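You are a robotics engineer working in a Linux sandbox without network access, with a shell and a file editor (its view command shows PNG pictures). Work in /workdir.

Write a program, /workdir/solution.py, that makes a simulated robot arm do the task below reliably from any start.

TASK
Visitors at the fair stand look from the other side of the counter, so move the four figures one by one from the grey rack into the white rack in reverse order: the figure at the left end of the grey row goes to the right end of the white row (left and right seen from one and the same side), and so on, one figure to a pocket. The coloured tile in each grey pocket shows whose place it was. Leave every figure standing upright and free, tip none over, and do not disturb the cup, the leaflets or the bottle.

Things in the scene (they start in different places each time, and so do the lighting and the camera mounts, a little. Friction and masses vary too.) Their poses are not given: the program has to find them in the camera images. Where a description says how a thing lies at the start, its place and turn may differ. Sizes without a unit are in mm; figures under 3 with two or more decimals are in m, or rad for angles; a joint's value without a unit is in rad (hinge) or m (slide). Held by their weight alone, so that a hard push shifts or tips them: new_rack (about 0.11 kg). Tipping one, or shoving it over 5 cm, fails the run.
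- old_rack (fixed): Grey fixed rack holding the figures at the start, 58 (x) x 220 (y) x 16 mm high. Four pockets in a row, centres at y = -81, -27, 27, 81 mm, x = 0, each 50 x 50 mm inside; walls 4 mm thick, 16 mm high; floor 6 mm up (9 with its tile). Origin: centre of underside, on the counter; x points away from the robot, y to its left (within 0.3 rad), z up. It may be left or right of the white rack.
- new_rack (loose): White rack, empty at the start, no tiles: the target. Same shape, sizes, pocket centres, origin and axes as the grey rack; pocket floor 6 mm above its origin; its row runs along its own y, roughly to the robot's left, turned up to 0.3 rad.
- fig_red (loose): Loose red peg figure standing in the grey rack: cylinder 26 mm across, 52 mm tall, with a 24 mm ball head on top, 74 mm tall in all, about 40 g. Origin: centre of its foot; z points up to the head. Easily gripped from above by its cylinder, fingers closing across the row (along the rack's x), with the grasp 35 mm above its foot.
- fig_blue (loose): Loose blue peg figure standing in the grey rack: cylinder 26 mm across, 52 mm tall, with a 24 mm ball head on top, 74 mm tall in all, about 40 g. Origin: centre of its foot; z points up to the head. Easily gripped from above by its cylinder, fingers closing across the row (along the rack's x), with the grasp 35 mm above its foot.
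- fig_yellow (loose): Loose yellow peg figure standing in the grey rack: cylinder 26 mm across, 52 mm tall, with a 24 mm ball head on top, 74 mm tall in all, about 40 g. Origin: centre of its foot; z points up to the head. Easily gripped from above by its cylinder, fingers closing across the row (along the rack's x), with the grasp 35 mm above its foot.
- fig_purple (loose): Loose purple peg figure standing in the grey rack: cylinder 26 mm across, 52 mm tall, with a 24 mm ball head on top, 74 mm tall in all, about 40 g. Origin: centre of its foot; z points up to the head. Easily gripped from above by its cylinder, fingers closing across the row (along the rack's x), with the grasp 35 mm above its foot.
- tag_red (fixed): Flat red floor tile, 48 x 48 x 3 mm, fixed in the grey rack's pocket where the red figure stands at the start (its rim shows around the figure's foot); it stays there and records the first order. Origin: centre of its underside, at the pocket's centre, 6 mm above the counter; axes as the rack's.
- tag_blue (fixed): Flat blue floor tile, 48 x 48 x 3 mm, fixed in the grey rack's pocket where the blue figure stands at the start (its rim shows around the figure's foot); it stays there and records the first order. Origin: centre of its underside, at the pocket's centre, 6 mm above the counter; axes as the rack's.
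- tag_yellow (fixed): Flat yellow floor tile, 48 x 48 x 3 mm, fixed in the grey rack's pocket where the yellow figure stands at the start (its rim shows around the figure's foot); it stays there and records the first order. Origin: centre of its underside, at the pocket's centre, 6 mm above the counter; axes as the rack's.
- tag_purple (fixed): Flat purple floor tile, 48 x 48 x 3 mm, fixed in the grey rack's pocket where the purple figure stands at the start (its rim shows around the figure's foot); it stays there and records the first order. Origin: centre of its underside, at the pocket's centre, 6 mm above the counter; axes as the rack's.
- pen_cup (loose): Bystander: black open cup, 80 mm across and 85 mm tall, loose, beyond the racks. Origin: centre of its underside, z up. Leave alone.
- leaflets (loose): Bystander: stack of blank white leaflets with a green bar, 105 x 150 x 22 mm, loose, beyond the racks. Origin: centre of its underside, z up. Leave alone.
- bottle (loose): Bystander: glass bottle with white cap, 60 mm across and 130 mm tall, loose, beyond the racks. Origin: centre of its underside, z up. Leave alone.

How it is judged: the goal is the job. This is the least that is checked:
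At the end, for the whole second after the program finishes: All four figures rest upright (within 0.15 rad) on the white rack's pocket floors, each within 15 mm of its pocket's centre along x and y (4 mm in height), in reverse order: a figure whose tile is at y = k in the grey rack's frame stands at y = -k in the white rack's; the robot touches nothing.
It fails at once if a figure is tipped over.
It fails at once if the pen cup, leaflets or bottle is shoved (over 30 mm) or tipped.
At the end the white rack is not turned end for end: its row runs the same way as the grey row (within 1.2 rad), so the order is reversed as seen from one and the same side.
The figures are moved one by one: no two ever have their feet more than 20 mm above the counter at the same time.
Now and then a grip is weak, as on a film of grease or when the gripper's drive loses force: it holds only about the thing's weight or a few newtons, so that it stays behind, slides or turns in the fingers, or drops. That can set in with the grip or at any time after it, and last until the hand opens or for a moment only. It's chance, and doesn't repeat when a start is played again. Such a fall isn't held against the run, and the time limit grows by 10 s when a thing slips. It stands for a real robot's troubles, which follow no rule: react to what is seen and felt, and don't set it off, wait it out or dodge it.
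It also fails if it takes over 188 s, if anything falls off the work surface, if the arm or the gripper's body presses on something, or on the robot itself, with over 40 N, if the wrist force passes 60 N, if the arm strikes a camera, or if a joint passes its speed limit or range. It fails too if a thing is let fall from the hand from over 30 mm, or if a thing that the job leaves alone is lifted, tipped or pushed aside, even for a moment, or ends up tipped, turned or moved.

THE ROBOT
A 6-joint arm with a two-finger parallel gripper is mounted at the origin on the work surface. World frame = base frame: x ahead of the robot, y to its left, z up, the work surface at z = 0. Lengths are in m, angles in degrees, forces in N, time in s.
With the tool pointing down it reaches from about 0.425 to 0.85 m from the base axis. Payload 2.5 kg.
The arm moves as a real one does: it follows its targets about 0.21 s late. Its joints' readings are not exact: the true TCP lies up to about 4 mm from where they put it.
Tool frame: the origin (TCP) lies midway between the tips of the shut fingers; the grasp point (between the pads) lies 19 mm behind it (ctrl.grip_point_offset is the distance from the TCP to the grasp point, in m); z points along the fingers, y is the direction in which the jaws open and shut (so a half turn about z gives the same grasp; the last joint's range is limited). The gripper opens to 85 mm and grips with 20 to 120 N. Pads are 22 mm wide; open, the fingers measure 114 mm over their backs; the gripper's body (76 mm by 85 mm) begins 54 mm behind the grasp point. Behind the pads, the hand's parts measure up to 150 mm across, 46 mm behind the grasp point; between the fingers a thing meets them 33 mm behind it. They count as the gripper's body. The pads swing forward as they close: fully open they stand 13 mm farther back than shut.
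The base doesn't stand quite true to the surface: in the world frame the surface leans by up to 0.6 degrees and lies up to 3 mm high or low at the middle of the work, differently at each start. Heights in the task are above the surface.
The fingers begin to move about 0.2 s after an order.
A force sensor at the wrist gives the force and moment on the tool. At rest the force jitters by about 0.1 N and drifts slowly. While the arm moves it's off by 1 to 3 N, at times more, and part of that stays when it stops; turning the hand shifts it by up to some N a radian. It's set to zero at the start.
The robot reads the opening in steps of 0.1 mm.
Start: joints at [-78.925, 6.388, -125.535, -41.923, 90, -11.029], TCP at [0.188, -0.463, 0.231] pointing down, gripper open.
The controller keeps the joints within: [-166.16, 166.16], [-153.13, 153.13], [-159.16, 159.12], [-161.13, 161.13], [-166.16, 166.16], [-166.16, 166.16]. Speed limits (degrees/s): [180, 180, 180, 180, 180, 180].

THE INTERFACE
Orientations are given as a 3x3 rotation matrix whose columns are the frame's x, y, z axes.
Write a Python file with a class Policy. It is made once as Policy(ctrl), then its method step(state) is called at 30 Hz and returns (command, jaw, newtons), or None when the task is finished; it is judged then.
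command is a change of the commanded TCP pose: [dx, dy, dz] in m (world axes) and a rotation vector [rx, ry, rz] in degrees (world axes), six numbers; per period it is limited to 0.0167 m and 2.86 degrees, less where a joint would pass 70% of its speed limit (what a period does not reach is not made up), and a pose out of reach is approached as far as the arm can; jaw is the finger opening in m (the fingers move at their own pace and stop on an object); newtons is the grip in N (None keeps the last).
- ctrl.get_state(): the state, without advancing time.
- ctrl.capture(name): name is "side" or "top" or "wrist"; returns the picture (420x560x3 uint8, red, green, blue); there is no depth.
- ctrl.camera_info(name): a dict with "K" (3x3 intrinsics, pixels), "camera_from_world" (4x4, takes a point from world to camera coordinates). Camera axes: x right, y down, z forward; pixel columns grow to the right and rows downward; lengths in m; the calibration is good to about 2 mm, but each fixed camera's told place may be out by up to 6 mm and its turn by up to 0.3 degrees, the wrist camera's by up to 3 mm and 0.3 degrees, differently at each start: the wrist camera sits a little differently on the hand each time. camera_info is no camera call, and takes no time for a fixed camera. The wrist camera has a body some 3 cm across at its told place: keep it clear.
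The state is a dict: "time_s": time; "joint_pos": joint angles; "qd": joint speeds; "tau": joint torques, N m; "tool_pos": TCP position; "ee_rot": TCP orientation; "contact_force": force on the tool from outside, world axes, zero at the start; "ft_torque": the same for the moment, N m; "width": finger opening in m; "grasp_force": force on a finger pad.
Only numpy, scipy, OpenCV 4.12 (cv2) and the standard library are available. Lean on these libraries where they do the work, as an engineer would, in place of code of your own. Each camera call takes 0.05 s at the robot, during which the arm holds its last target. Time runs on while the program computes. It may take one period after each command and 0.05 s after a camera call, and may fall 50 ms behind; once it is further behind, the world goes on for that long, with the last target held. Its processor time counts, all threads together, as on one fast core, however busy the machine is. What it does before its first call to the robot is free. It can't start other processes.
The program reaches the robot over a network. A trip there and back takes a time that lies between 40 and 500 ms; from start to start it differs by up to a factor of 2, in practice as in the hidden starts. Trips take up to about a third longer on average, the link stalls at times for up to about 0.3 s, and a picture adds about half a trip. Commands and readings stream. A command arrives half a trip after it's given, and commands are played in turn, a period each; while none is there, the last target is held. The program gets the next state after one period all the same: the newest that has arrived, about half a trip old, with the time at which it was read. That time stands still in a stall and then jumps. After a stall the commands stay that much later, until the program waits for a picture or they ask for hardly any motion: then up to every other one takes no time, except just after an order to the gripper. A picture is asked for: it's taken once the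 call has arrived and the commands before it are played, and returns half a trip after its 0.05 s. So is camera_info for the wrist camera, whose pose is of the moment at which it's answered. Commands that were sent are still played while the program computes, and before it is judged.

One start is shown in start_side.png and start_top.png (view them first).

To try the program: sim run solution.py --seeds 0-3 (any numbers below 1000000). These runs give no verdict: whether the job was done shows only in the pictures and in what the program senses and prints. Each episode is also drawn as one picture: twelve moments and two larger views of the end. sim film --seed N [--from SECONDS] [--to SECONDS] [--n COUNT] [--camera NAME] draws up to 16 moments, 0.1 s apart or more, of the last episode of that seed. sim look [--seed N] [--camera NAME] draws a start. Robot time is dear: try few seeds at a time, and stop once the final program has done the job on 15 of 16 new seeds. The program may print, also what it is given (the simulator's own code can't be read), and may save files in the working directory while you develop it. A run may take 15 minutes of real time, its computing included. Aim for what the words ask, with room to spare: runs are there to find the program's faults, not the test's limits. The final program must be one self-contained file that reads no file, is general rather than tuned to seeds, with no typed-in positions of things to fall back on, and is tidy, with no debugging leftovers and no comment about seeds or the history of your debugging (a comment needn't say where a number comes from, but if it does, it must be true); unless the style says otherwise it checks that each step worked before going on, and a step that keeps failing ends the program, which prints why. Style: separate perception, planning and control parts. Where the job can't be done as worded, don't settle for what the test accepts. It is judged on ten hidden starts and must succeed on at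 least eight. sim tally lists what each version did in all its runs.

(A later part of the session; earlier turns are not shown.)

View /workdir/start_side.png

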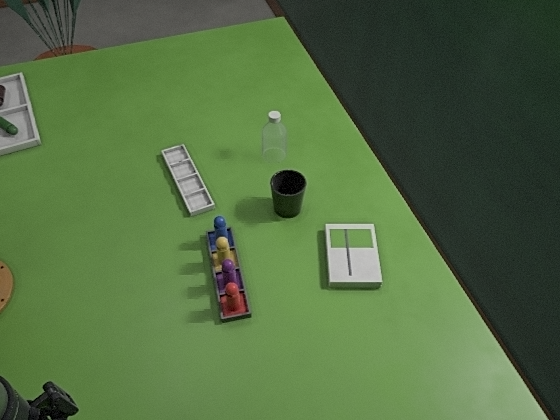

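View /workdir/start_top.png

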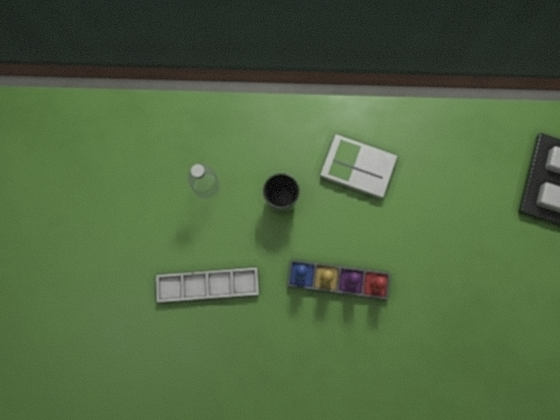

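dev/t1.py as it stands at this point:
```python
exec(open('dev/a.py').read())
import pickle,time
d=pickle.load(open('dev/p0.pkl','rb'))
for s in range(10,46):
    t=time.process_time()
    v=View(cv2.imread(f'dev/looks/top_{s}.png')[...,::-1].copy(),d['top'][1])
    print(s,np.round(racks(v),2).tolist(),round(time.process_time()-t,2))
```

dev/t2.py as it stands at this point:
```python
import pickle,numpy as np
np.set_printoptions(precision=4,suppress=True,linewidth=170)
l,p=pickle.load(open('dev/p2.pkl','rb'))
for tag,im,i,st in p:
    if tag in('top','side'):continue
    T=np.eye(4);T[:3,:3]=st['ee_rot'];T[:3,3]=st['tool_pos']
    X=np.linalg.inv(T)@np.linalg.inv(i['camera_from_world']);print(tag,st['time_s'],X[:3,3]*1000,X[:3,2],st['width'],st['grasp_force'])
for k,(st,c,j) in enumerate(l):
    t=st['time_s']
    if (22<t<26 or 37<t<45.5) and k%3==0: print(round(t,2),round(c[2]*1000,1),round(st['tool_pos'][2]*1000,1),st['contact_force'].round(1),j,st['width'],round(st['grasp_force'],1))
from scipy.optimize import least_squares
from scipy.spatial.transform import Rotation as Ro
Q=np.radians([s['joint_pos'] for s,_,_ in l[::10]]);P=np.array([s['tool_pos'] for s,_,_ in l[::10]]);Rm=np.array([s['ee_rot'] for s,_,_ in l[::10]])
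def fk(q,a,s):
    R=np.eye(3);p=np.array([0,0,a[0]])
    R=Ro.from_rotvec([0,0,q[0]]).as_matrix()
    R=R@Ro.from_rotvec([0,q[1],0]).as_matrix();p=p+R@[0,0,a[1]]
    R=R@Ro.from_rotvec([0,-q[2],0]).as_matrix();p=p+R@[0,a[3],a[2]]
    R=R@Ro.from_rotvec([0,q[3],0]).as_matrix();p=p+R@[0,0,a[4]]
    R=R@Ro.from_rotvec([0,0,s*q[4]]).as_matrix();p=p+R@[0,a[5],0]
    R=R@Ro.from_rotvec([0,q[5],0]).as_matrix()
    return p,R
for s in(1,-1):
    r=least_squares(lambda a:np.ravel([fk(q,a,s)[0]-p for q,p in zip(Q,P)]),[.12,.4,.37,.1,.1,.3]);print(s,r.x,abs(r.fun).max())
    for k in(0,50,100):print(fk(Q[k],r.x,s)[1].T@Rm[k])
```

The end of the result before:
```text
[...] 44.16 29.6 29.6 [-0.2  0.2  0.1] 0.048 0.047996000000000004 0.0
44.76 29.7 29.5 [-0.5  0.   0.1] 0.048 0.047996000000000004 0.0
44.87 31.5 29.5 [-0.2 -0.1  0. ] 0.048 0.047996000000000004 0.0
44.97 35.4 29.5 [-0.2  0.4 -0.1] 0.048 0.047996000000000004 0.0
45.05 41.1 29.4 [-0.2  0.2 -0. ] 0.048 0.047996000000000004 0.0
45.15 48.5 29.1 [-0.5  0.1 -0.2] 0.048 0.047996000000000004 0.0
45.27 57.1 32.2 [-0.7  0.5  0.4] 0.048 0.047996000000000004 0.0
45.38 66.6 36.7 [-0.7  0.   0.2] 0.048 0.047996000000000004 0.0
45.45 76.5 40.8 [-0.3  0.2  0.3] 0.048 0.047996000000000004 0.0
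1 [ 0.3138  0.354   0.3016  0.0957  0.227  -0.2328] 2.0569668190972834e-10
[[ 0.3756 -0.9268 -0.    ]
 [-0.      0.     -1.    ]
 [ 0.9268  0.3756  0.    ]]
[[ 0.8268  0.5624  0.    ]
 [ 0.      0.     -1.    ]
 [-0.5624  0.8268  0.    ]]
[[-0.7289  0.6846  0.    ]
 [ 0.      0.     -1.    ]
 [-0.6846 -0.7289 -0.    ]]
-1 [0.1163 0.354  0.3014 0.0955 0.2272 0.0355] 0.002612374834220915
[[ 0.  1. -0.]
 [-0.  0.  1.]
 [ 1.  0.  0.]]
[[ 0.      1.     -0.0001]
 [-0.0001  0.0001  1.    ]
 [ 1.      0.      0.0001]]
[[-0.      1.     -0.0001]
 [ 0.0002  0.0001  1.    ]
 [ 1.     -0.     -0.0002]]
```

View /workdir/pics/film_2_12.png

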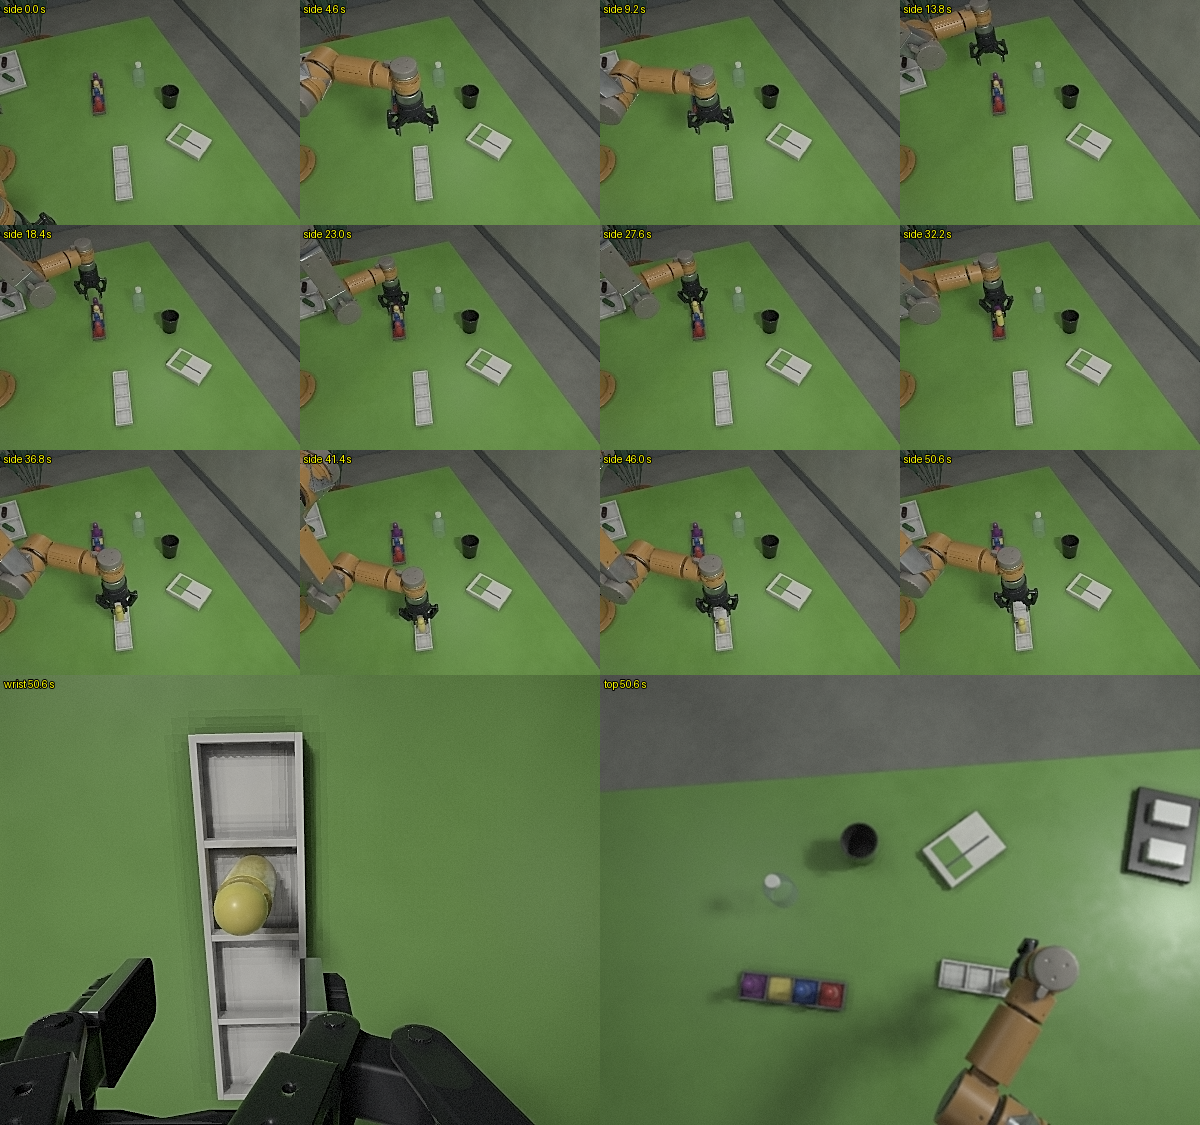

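```bash
cd /workdir; cat > dev/part1.py <<'E'
"""Move four peg figures from the grey rack into the white rack in reverse order.

Perception  finds racks, figures and bystanders in camera pictures.
Planning    chooses grasps, set-down poses and routes that keep clear of them.
Control     streams motion to the arm and watches force and grip.
Policy      runs the job, checking each step and recovering from slips.

Lengths are in m and angles in rad unless a name says otherwise.
"""
from dataclasses import dataclass, field
from itertools import product

import cv2
import numpy as np
from scipy.optimize import differential_evolution, least_squares
from scipy.spatial.transform import Rotation

cv2.setNumThreads(1)

UP = np.array([0.0, 0.0, 1.0])

RACK_SIZE = np.array([0.058, 0.220, 0.016])
POCKET_Y = (-0.081, -0.027, 0.027, 0.081)
POCKET_HALF = 0.025
WHITE_FLOOR, GREY_FLOOR = 0.006, 0.009
BODY_RADIUS, BODY_HEIGHT = 0.013, 0.052
HEAD_RADIUS, HEAD_HEIGHT = 0.012, 0.062
CUP_RADIUS, CUP_HEIGHT = 0.040, 0.085
BOTTLE_RADIUS, BOTTLE_HEIGHT, CAP_RADIUS = 0.030, 0.130, 0.014
LEAFLETS_SIZE = np.array([0.105, 0.150, 0.022])


class Failure(Exception):
    """The job cannot go on; the message says why."""


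def unit(v):
    return v / np.maximum(np.linalg.norm(v, axis=-1, keepdims=True), 1e-9)


def angle_between(a, b):
    return float(np.arccos(np.clip(a @ b, -1, 1)))


def transform(frame, points):
    return points @ frame[:3, :3].T + frame[:3, 3]


@dataclass
class Slab:
    """A box lying on the counter: a rack or the stack of leaflets."""
    origin: np.ndarray
    yaw: float
    size: np.ndarray
    floor: float = 0.0

    @property
    def axes(self):
        c, s = np.cos(self.yaw), np.sin(self.yaw)
        return np.array([[c, -s, 0], [s, c, 0], [0, 0, 1]])

    def to_world(self, local):
        return self.origin + np.asarray(local) @ self.axes.T

    def to_local(self, points):
        return (points - self.origin) @ self.axes

    def pocket(self, index):
        """Centre of a pocket's floor."""
        return self.to_world([0, POCKET_Y[index], self.floor])

    def pocket_at(self, point):
        """Index of the pocket that lies under a point, or None."""
        x, y, _ = self.to_local(point)
        index = int(np.argmin(np.abs(y - np.array(POCKET_Y))))
        return index if max(abs(x), abs(y - POCKET_Y[index])) < POCKET_HALF else None


@dataclass
class Figure:
    """A figure's pose: the centre of its foot and the direction to its head."""
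    foot: np.ndarray
    axis: np.ndarray

    def at(self, height):
        return self.foot + height * self.axis

    def moved(self, frame):
        return Figure(transform(frame, self.foot), frame[:3, :3] @ self.axis)

    @property
    def tilt(self):
        return angle_between(self.axis, UP)


@dataclass
class Scene:
    """What is known about the things on the counter."""
    grey: Slab
    white: Slab
    leaflets: Slab
    cup: np.ndarray
    bottle: np.ndarray
    homes: dict = field(default_factory=dict)      # colour -> grey pocket
    figures: dict = field(default_factory=dict)    # colour -> Figure

    def counter_height(self, points):
        """Height of the counter, which may lean from one rack to the other."""
        a, b = self.grey.origin, self.white.origin
        span = (b - a)[:2]
        return a[2] + (b[2] - a[2]) * ((points[..., :2] - a[:2]) @ span) / (span @ span)

    def support_height(self, point):
        """Height at which a figure would stand at this place."""
        for rack in (self.grey, self.white):
            if rack.pocket_at(point) is not None:
                return rack.origin[2] + rack.floor
        return float(self.counter_height(point))

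    def target_pocket(self, colour):
        return len(POCKET_Y) - 1 - self.homes[colour]


# ----------------------------------------------------------------------------
# Perception
# ----------------------------------------------------------------------------

HUE_BANDS_DEG = {"red": (-22, 22), "yellow": (32, 72), "blue": (195, 245), "purple": (258, 325)}
MAP_CORNER, MAP_STEP, MAP_SHAPE = np.array([0.28, -0.52]), 0.002, (390, 520)
MIN_FIGURE_SCORE = 0.45


class View:
    """One picture with its camera geometry and the layers derived from it."""

    def __init__(self, image, intrinsics, camera_from_world):
        self.focal = intrinsics[0, 0]
        self.projection = intrinsics @ camera_from_world[:3]
        self.centre = np.linalg.inv(camera_from_world)[:3, 3]
        self.rgb = cv2.GaussianBlur(image.astype(np.float32), (0, 0), 0.9)
        red, green, blue = cv2.split(self.rgb)
        self.green = green - np.maximum(red, blue)
        self.off_counter = 1 - np.clip(self.green / (green + 4) / 0.15, 0, 1)
        self.hue, self.saturation, self.value = cv2.split(cv2.cvtColor(self.rgb, cv2.COLOR_RGB2HSV))

    def mask(self, colour):
        """How well each pixel has a figure's colour, from 0 to 1."""
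        low, high = HUE_BANDS_DEG[colour]
        in_band = (self.hue - low) % 360 < high - low
        vivid = np.clip((self.saturation - 0.12) / 0.12, 0, 1)
        return (in_band & (self.value > 18)) * vivid

    def project(self, points):
        pixels = points @ self.projection[:, :3].T + self.projection[:, 3]
        return pixels[..., :2] / np.maximum(pixels[..., 2:], 1e-3)

    def back_project(self, pixel, height):
        ray = np.linalg.solve(self.projection[:, :3], np.append(pixel, 1))
        return self.centre + ray * (height - self.centre[2]) / ray[2]

    def sample(self, layer, points):
        """A layer's values at the pixels of an (n, m, 3) array of points."""
        return cv2.remap(layer, self.project(points).astype(np.float32), None, cv2.INTER_LINEAR)

    def plan_view(self, layer, height):
        """A layer as a map of the level plane at this height; rows are x, columns y."""
        to_world = np.array([[0, MAP_STEP, MAP_CORNER[0]], [MAP_STEP, 0, MAP_CORNER[1]],
                             [0, 0, height], [0, 0, 1]])
        return cv2.warpPerspective(layer, self.projection @ to_world, MAP_SHAPE[::-1],
                                   flags=cv2.INTER_LINEAR | cv2.WARP_INVERSE_MAP,
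                                   borderMode=cv2.BORDER_REPLICATE)


def map_points():
    cells = np.stack(np.indices(MAP_SHAPE), axis=-1)
    return np.dstack([MAP_CORNER + cells * MAP_STEP, np.zeros(MAP_SHAPE)])


def shape_contrast(plan, half_x, half_y=None, yaw=0.0, rim=0.012):
    """Mean of a map inside a rectangle (or a disc) minus its mean just around it."""
    reach = int((np.hypot(half_x, half_y or 0) + rim) / MAP_STEP) + 1
    x, y = np.mgrid[-reach:reach + 1, -reach:reach + 1] * MAP_STEP
    if half_y is None:
        distance = np.hypot(x, y) - half_x
    else:
        c, s = np.cos(yaw), np.sin(yaw)
        distance = np.maximum(abs(c * x + s * y) - half_x, abs(c * y - s * x) - half_y)
    inside, around = distance <= 0, (distance > 0) & (distance < rim)
    kernel = inside / inside.sum() - around / around.sum()
    return cv2.filter2D(plan, -1, kernel.astype(np.float32))


def best_match(scores, allowed, minimum, name):
    """Place and layer index of the highest allowed score in a stack of maps."""
    scores = np.where(allowed, scores, -np.inf)
    layer, *cell = np.unravel_index(np.argmax(scores), scores.shape)
    if scores.max() < minimum:
        raise Failure(f"cannot find the {name} in the top picture")
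    return np.append(MAP_CORNER + np.array(cell) * MAP_STEP, 0.0), layer


def find_scene(view):
    """Rough places of the racks and the bystanders, from the top camera."""
    points = map_points()

    def away_from(slab, gap):
        return (np.abs(slab.to_local(points)[..., :2]) > slab.size[:2] / 2 + gap).any(axis=-1)

    def slab_scores(plan, size, yaws):
        return np.array([shape_contrast(plan, size[0] / 2, size[1] / 2, yaw) for yaw in yaws])

    coloured = sum(view.mask(colour) for colour in HUE_BANDS_DEG)
    yaws = np.linspace(-0.45, 0.45, 19)
    rack_scores = slab_scores(view.plan_view(view.off_counter, 0.012), RACK_SIZE, yaws)
    colourful = cv2.blur(view.plan_view(coloured * (view.saturation > 0.3), 0.012), (61, 15)) > 0.25
    origin, turn = best_match(rack_scores, colourful, 0.5, "grey rack")
    grey = Slab(origin, yaws[turn], RACK_SIZE, GREY_FLOOR)
    origin, turn = best_match(rack_scores, away_from(grey, 0.025), 0.5, "white rack")
    white = Slab(origin, yaws[turn], RACK_SIZE, WHITE_FLOOR)

    free = away_from(grey, 0.015) & away_from(white, 0.015)
    free &= points[..., 0] > min(grey.origin[0], white.origin[0])
    yaws = np.arange(-np.pi / 2, np.pi / 2, np.pi / 20)
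    scores = slab_scores(view.plan_view(view.off_counter, LEAFLETS_SIZE[2]), LEAFLETS_SIZE, yaws)
    origin, turn = best_match(scores, free, 0.35, "leaflets")
    leaflets = Slab(origin, yaws[turn], LEAFLETS_SIZE)

    free &= away_from(leaflets, 0.015)
    on_counter = cv2.blur(view.plan_view(view.off_counter, 0.1), (61, 61)) < 0.45
    darkness = -np.log(view.plan_view(view.value, CUP_HEIGHT) + 20)
    cup, _ = best_match(shape_contrast(darkness, CUP_RADIUS)[None], free & on_counter, 0.2, "cup")
    free &= np.linalg.norm(points - cup, axis=-1) > CUP_RADIUS + 0.02
    whiteness = np.log(view.plan_view(view.rgb.min(axis=2), BOTTLE_HEIGHT) + 20)
    cap = shape_contrast(whiteness, CAP_RADIUS, rim=0.008)
    cap *= np.clip(shape_contrast(view.plan_view(view.off_counter, BOTTLE_HEIGHT), CAP_RADIUS), 0, 1)
    bottle, _ = best_match(cap[None], free & on_counter, 0.02, "bottle")
    return Scene(grey, white, leaflets, cup, bottle)


def fit_rack(view, rack):
    """Refine a rack's pose from its outline against the counter, seen from above it."""
    half_x, half_y, top = RACK_SIZE[0] / 2, RACK_SIZE[1] / 2, RACK_SIZE[2]
    outline, normals = [], []
    for side in (-1, 1):
        for y in np.linspace(-0.95, 0.95, 30) * half_y:
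            outline.append([side * half_x, y, top])
            normals.append([side, 0, 0])
        for x in np.linspace(-0.9, 0.9, 20) * half_x:
            outline.append([x, side * half_y, top])
            normals.append([0, side, 0])
    outline, normals = np.array(outline), np.array(normals, float)
    greenness = np.maximum(view.green, 0)
    coloured = sum(view.mask(colour) for colour in HUE_BANDS_DEG) * (view.saturation > 0.35)

    for reach in (0.024, 0.006, 0.003):
        steps = np.arange(-reach, reach, 0.0002)
        scans = rack.to_world(outline[:, None] + normals[:, None] * steps[:, None])
        rise = np.gradient(cv2.GaussianBlur(view.sample(greenness, scans), (0, 1), 3), axis=1)
        edges = scans[np.arange(len(scans)), rise.argmax(axis=1)]
        behind = edges - 0.0015 * normals @ rack.axes.T
        seen = (rise.max(axis=1) > 0.4) & (view.sample(coloured, behind[None])[0] < 0.5)
        rays = edges - view.centre

        def misfit(p):
            hits = view.centre + rays * ((p[2] + top - view.centre[2]) / rays[:, 2:])
            local = Slab(p[:3], p[3], RACK_SIZE).to_local(hits)
            return ((local - outline) * normals).sum(axis=1)

        fit = least_squares(lambda p: misfit(p)[seen], np.append(rack.origin, rack.yaw),
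                            loss="cauchy", f_scale=reach / 8, x_scale=[1, 1, 1, 10])
        rack = Slab(fit.x[:3], fit.x[3], RACK_SIZE, rack.floor)

    agrees = seen & (np.abs(misfit(fit.x)) < 0.001)
    per_side = [agrees[(normals == normal).all(axis=1)].sum() for normal in np.unique(normals, axis=0)]
    return rack if min(per_side) >= 4 and agrees.mean() > 0.5 else None


def read_order(view, rack):
    """The grey pocket of each colour, from its tile and figure; None if unclear."""
    patch = np.array([[x, y, 0] for x, y in product(np.linspace(-0.019, 0.019, 7), repeat=2)])
    patches = np.array([rack.pocket(i) + patch @ rack.axes.T for i in range(len(POCKET_Y))])
    shares = {colour: view.sample(view.mask(colour), patches).mean(axis=1) for colour in HUE_BANDS_DEG}
    homes = {colour: int(share.argmax()) for colour, share in shares.items()}
    clear = all(share.max() > 0.25 for share in shares.values())
    return homes if clear and len(set(homes.values())) == len(homes) else None


def figure_outline(camera, feet, axes):
    """Points on the outlines of n figures as a camera sees them, and their outward normals."""
    feet, axes = feet[:, None], axes[:, None]
    heads = feet + HEAD_HEIGHT * axes
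    side = unit(np.cross(axes, feet - camera))
    sight = unit(heads - camera)

    turns = np.linspace(0, 2 * np.pi, 20, endpoint=False)[:, None]
    head_normals = np.cos(turns) * side + np.sin(turns) * np.cross(sight, side)
    head = heads + HEAD_RADIUS * head_normals

    signs = np.repeat([-1, 1], 6)[:, None]
    flank_normals = signs * side
    flanks = feet + np.tile(np.linspace(0.06, 0.94, 6), 2)[:, None] * BODY_HEIGHT * axes
    flanks = flanks + BODY_RADIUS * flank_normals

    turns = np.linspace(0.35, np.pi - 0.35, 8)[:, None]
    foot_sight = unit(feet - camera)
    outward = np.cross(axes, side) * np.sign((axes * foot_sight).sum(axis=-1, keepdims=True))
    outward = -outward
    rim = feet + BODY_RADIUS * (np.cos(turns) * side + np.sin(turns) * outward)
    rim_normals = unit(np.cross(np.cos(turns) * outward - np.sin(turns) * side, foot_sight))
    rim_normals *= -np.sign((rim_normals * axes).sum(axis=-1, keepdims=True))

    return (np.concatenate([head, flanks, rim], axis=1),
            np.concatenate([head_normals, flank_normals, rim_normals], axis=1))


def fit_figure(views, colour, make_poses, bounds, population=15):
    """The pose whose outline runs along edges with the figure's colour inside, and its score.

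    make_poses turns a (parameters, n) array into the feet and axes of n figures.
    """
    layers = [np.dstack([view.rgb, view.mask(colour)]) for view in views]

    def cost(parameters):
        feet, axes = make_poses(parameters)
        score = 0
        for view, layer in zip(views, layers):
            points, normals = figure_outline(view.centre, feet, axes)
            pixel = np.linalg.norm(points - view.centre, axis=-1, keepdims=True) / view.focal
            for gap in (1.2, 3.5):
                inner = view.sample(layer, points - gap * pixel * normals)
                outer = view.sample(layer, points + gap * pixel * normals)
                contrast = np.linalg.norm(inner[..., :3] - outer[..., :3], axis=-1)
                if gap < 2:
                    edge = contrast / (contrast + 20)
                else:
                    edge = (edge + contrast / (contrast + 30)) / 2
            score = score + (inner[..., 3] * (0.8 * edge + 0.2 * (1 - outer[..., 3]))).mean(axis=1)
        return -score / len(views)

    best = differential_evolution(cost, bounds, popsize=population, maxiter=90, tol=0.003, seed=0,
                                  init="sobol", polish=False, vectorized=True, updating="deferred")
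    feet, axes = make_poses(best.x[:, None])
    return Figure(feet[0], axes[0]), -best.fun


def find_standing(view, colour, foot, reach=0.015):
    """A figure standing upright near this foot position and at its height, or None."""
    def make_poses(p):
        return foot + np.column_stack([p[0], p[1], 0 * p[0]]), np.tile(UP, (p.shape[1], 1))

    figure, score = fit_figure([view], colour, make_poses, [(-reach, reach)] * 2, population=30)
    return figure, score


def find_held(view, colour, tool, expected):
    """The pose in the tool frame of a figure between the pads, or None.

    It may have slid along the pads or turned about the direction in which they close.
    """
    start = expected.at(HEAD_HEIGHT)
    lean = np.arctan2(expected.axis[0], -expected.axis[2])

    def make_poses(p):
        axes = np.column_stack([np.sin(lean + p[3]), 0 * p[3], -np.cos(lean + p[3])])
        feet = start + p[:3].T - HEAD_HEIGHT * axes
        return transform(tool, feet), axes @ tool[:3, :3].T

    bounds = [(-0.025, 0.025), (-0.006, 0.006), (-0.012, 0.04), (-0.8, 0.8)]
    figure, score = fit_figure([view], colour, make_poses, bounds)
    return figure.moved(np.linalg.inv(tool)), score


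def find_fallen(views, colour, near, counter):
    """A figure in any attitude near a point, from two or more pictures, or None."""
    def make_poses(p):
        axes = Rotation.from_rotvec(np.column_stack([p[3], p[4], 0 * p[3]])).apply(UP)
        return p[:3].T - BODY_HEIGHT * 0.7 * axes, axes

    bounds = [(near[0] - 0.035, near[0] + 0.035), (near[1] - 0.035, near[1] + 0.035),
              (counter + 0.006, counter + 0.058), (-2.0, 2.0), (-2.0, 2.0)]
    figure, score = fit_figure(views, colour, make_poses, bounds, population=50)
    return figure, score
E
cat > dev/t3.py <<'E'
exec(open('dev/part1.py').read())
import pickle,time
np.set_printoptions(precision=4,suppress=True,linewidth=170)
d=pickle.load(open('dev/p0.pkl','rb')); i=d['top'][1]
_b=best_match
def best_match(s,a,m,n):
    print(n[:6],round(float(np.where(a,s,-9).max()),2),end=' '); return _b(s,a,m,n)
out=[]
for s in range(10,46):
    t=time.process_time(); im=cv2.imread(f'dev/looks/top_{s}.png')
    v=View(im[...,::-1].copy(),i['K'],i['camera_from_world']); print(s,end=' ')
    sc=find_scene(v); print(round(time.process_time()-t,2))
    for sl,c in((sc.grey,(0,0,255)),(sc.white,(255,0,0)),(sc.leaflets,(0,255,255))):
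        cv2.polylines(im,[v.project(sl.to_world(np.array([[1,1,1],[1,-1,1],[-1,-1,1],[-1,1,1]])*sl.size*[.5,.5,1])).round().astype(np.int32)],True,c)
    cv2.circle(im,tuple(v.project(sc.cup+UP*.085).round().astype(int)),19,(0,0,255));cv2.circle(im,tuple(v.project(sc.bottle+UP*.13).round().astype(int)),8,(255,0,255))
    out.append(im[70:360,80:480])
cv2.imwrite('m.png',cv2.resize(np.vstack([np.hstack(out[i*6:i*6+6]) for i in range(6)]),None,fx=.8,fy=.8,interpolation=cv2.INTER_AREA))
E
python3 dev/t3.py
cat > dev/t4.py <<'E'
exec(open('dev/part1.py').read())
import pickle,time
np.set_printoptions(precision=4,suppress=True,linewidth=170)
l,p=pickle.load(open('dev/p2.pkl','rb'))
V=[View(x[1],x[2]['K'],x[2]['camera_from_world']) for x in p]; I=[x[1][...,::-1].copy() for x in p]
def tool(k):
    T=np.eye(4);T[:3,:3]=p[k][3]['ee_rot'];T[:3,3]=p[k][3]['tool_pos'];return T
def draw(k,f):
    for q in V[k].project(figure_outline(V[k].centre,f.foot[None],f.axis[None])[0][0]): cv2.circle(I[k],tuple(q.round().astype(int)),1,(255,255,255),-1)
sc=find_scene(V[0]);print(sc)
for k in(2,3): w=fit_rack(V[k],sc.white);print(w)
for k in(4,5): g=fit_rack(V[k],sc.grey);print(g)
h=read_order(V[4],g);print(h)
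for k in (4,5,6,7):
  for c in h:
    t=time.process_time();f,s=find_standing(V[k],c,g.pocket(h[c]));print(k,c,g.to_local(f.foot),round(s,2),round(time.process_time()-t,2));draw(k,f)
print('empty',find_standing(V[11],'yellow',g.pocket(h['yellow'])))
for k in(9,10,11,12,13,14):
    t=time.process_time();f,s=find_held(V[k],'yellow',tool(k),Figure(np.array([0,0,.023]),-UP));print(k,f,round(s,2),round(time.process_time()-t,2));draw(k,f.moved(tool(k)))
print(find_held(V[6],'yellow',tool(6),Figure(np.array([0,0,.023]),-UP)))
f,s=find_standing(V[15],'yellow',w.pocket(1));print(w.to_local(f.foot),s);draw(15,f)
for c in h:
    t=time.process_time();f,s=find_fallen([V[4],V[6]],c,g.pocket(h[c])+.01,0);print(c,g.to_local(f.foot),f.axis,round(s,2),round(time.process_time()-t,2))
cv2.imwrite('m2.png',np.vstack([np.hstack([I[k] for k in r]) for r in((4,5,6),(7,9,10),(11,13,15))]))
E
python3 dev/t4.py
```

View /workdir/m.png

View /workdir/m2.png

```text
10 grey r 0.89 white  0.76 leafle 0.57 cup 0.59 bottle 0.28 0.51
11 grey r 0.9 white  0.76 leafle 0.52 cup 0.84 bottle 0.24 0.44
12 grey r 0.88 white  0.77 leafle 0.5 cup 0.87 bottle 0.25 0.44
13 grey r 0.77 white  0.78 leafle 0.57 cup 0.56 bottle 0.29 0.45
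14 grey r 0.83 white  0.83 leafle 0.54 cup 0.9 bottle 0.31 0.47
15 grey r 0.88 white  0.84 leafle 0.53 cup 0.53 bottle 0.28 0.5
16 grey r 0.9 white  0.8 leafle 0.56 cup 0.84 bottle 0.28 0.49
17 grey r 0.89 white  0.7 leafle 0.5 cup 0.55 bottle 0.23 0.46
18 grey r 0.89 white  0.79 leafle 0.59 cup 0.79 bottle 0.23 0.48
19 grey r 0.9 white  0.81 leafle 0.52 cup 0.6 bottle 0.25 0.49
20 grey r 0.89 white  0.77 leafle 0.52 cup 0.85 bottle 0.29 0.47
21 grey r 0.87 white  0.66 leafle 0.52 cup 0.53 bottle 0.19 0.45
22 grey r 0.86 white  0.81 leafle 0.57 cup 0.97 bottle 0.27 0.45
23 grey r 0.9 white  0.86 leafle 0.54 cup 0.9 bottle 0.33 0.44
24 grey r 0.72 white  0.84 leafle 0.56 cup 0.83 bottle 0.34 0.44
25 grey r 0.88 white  0.66 leafle 0.56 cup 0.58 bottle 0.21 0.44
26 grey r 0.87 white  0.77 leafle 0.51 cup 0.59 bottle 0.27 0.43
27 grey r 0.89 white  0.86 leafle 0.54 cup 0.89 bottle 0.32 0.44
28 grey r 0.9 white  0.76 leafle 0.51 cup 0.86 bottle 0.22 0.44
29 grey r 0.88 white  0.76 leafle 0.44 cup 0.88 bottle 0.28 0.43
30 grey r 0.9 white  0.73 leafle 0.5 cup 0.59 bottle 0.25 0.45
31 grey r 0.91 white  0.82 leafle 0.54 cup 0.84 bottle 0.27 0.45
32 grey r 0.89 white  0.85 leafle 0.53 cup 0.83 bottle 0.34 0.43
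33 grey r 0.87 white  0.81 leafle 0.59 cup 0.78 bottle 0.3 0.46
34 grey r 0.87 white  0.75 leafle 0.5 cup 0.52 bottle 0.24 0.46
35 grey r 0.89 white  0.74 leafle 0.58 cup 0.49 bottle 0.21 0.46
36 grey r 0.88 white  0.77 leafle 0.55 cup 0.64 bottle 0.32 0.45
37 grey r 0.89 white  0.77 leafle 0.51 cup 0.83 bottle 0.3 0.48
38 grey r 0.88 white  0.71 leafle 0.54 cup 0.64 bottle 0.23 0.49
39 grey r 0.9 white  0.85 leafle 0.58 cup 0.87 bottle 0.29 0.51
40 grey r 0.88 white  0.75 leafle 0.51 cup 0.6 bottle 0.29 0.49
41 grey r 0.89 white  0.79 leafle 0.53 cup 0.43 bottle 0.3 0.5
42 grey r 0.88 white  0.77 leafle 0.56 cup 0.57 bottle 0.26 0.5
43 grey r 0.86 white  0.81 leafle 0.61 cup 0.76 bottle 0.31 0.52
44 grey r 0.9 white  0.84 leafle 0.55 cup 0.89 bottle 0.28 0.49
45 grey r 0.87 white  0.8 leafle 0.55 cup 0.82 bottle 0.27 0.48
Scene(grey=Slab(origin=array([0.472, 0.214, 0.   ]), yaw=np.float64(-0.2), size=array([0.058, 0.22 , 0.016]), floor=0.009), white=Slab(origin=array([ 0.458, -0.202,  0.   ]), yaw=np.float64(-0.25), size=array([0.058, 0.22 , 0.016]), floor=0.006), leaflets=Slab(origin=array([ 0.746, -0.172,  0.   ]), yaw=np.float64(0.6283185307179586), size=array([0.105, 0.15 , 0.022]), floor=0.0), cup=array([0.762, 0.052, 0.   ]), bottle=array([0.678, 0.224, 0.   ]), homes={}, figures={})
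Slab(origin=array([ 0.4589, -0.2065,  0.0026]), yaw=np.float64(-0.22986697567123762), size=array([0.058, 0.22 , 0.016]), floor=0.006)
Slab(origin=array([ 0.4588, -0.2063,  0.0027]), yaw=np.float64(-0.2295017172601261), size=array([0.058, 0.22 , 0.016]), floor=0.006)
Slab(origin=array([ 0.471 ,  0.2095, -0.0008]), yaw=np.float64(-0.19118069123532436), size=array([0.058, 0.22 , 0.016]), floor=0.009)
Slab(origin=array([ 0.471 ,  0.2095, -0.001 ]), yaw=np.float64(-0.1909647038231376), size=array([0.058, 0.22 , 0.016]), floor=0.009)
{'red': 0, 'yellow': 2, 'blue': 1, 'purple': 3}
4 red [-0.0148 -0.0686  0.009 ] 0.54 0.41
4 yellow [0.0051 0.0245 0.009 ] 0.54 0.03
4 blue [-0.013  -0.0386  0.009 ] 0.52 0.04
4 purple [0.0073 0.0704 0.009 ] 0.48 0.03
5 red [-0.0141 -0.0688  0.009 ] 0.5 0.05
5 yellow [0.0039 0.0239 0.009 ] 0.53 0.04
5 blue [ 0.0016 -0.0232  0.009 ] 0.49 0.05
5 purple [0.0012 0.0812 0.009 ] 0.48 0.04
6 red [-0.0131 -0.0683  0.009 ] 0.33 0.05
6 yellow [0.0035 0.0235 0.009 ] 0.52 0.03
6 blue [ 0.0013 -0.0235  0.009 ] 0.49 0.04
6 purple [0.0008 0.081  0.009 ] 0.49 0.04
7 red [ 0.0092 -0.0692  0.009 ] 0.12 0.04
7 yellow [0.0028 0.0236 0.009 ] 0.52 0.04
7 blue [ 0.0017 -0.0237  0.009 ] 0.46 0.04
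7 purple [-0.0108  0.0724  0.009 ] 0.19 0.04
empty (Figure(foot=array([0.4613, 0.2275, 0.008 ]), axis=array([0., 0., 1.])), np.float64(0.4024624824523926))
9 Figure(foot=array([ 0.0084, -0.0018,  0.0271]), axis=array([-0.0247,  0.    , -0.9997])) 0.6 0.07
10 Figure(foot=array([ 0.0081, -0.0017,  0.0271]), axis=array([-0.0193, -0.    , -0.9998])) 0.6 0.07
11 Figure(foot=array([ 0.0091, -0.0014,  0.0259]), axis=array([-0.0256, -0.    , -0.9997])) 0.64 0.09
12 Figure(foot=array([ 0.009 , -0.0006,  0.0235]), axis=array([-0.0036, -0.    , -1.    ])) 0.64 0.09
13 Figure(foot=array([ 0.0091, -0.0008,  0.0239]), axis=array([-0.0078,  0.    , -1.    ])) 0.66 0.07
14 Figure(foot=array([ 0.01  , -0.0021,  0.0195]), axis=array([ 0.001,  0.   , -1.   ])) 0.61 0.08
(Figure(foot=array([0.004 , 0.0047, 0.0598]), axis=array([ 0.3144,  0.    , -0.9493])), np.float64(0.5021452903747559))
[ 0.0002 -0.0328  0.006 ] 0.6196037530899048
red [ 0.0212 -0.0727 -0.0225] [-0.5366  0.2079  0.8179] 0.56 0.53
yellow [0.0147 0.0161 0.0039] [-0.1449  0.1858  0.9718] 0.6 0.59
blue [ 0.0136 -0.0402  0.0098] [-0.1226  0.307   0.9438] 0.57 0.57
purple [0.0141 0.0701 0.0088] [-0.1711  0.2359  0.9566] 0.61 0.75
```

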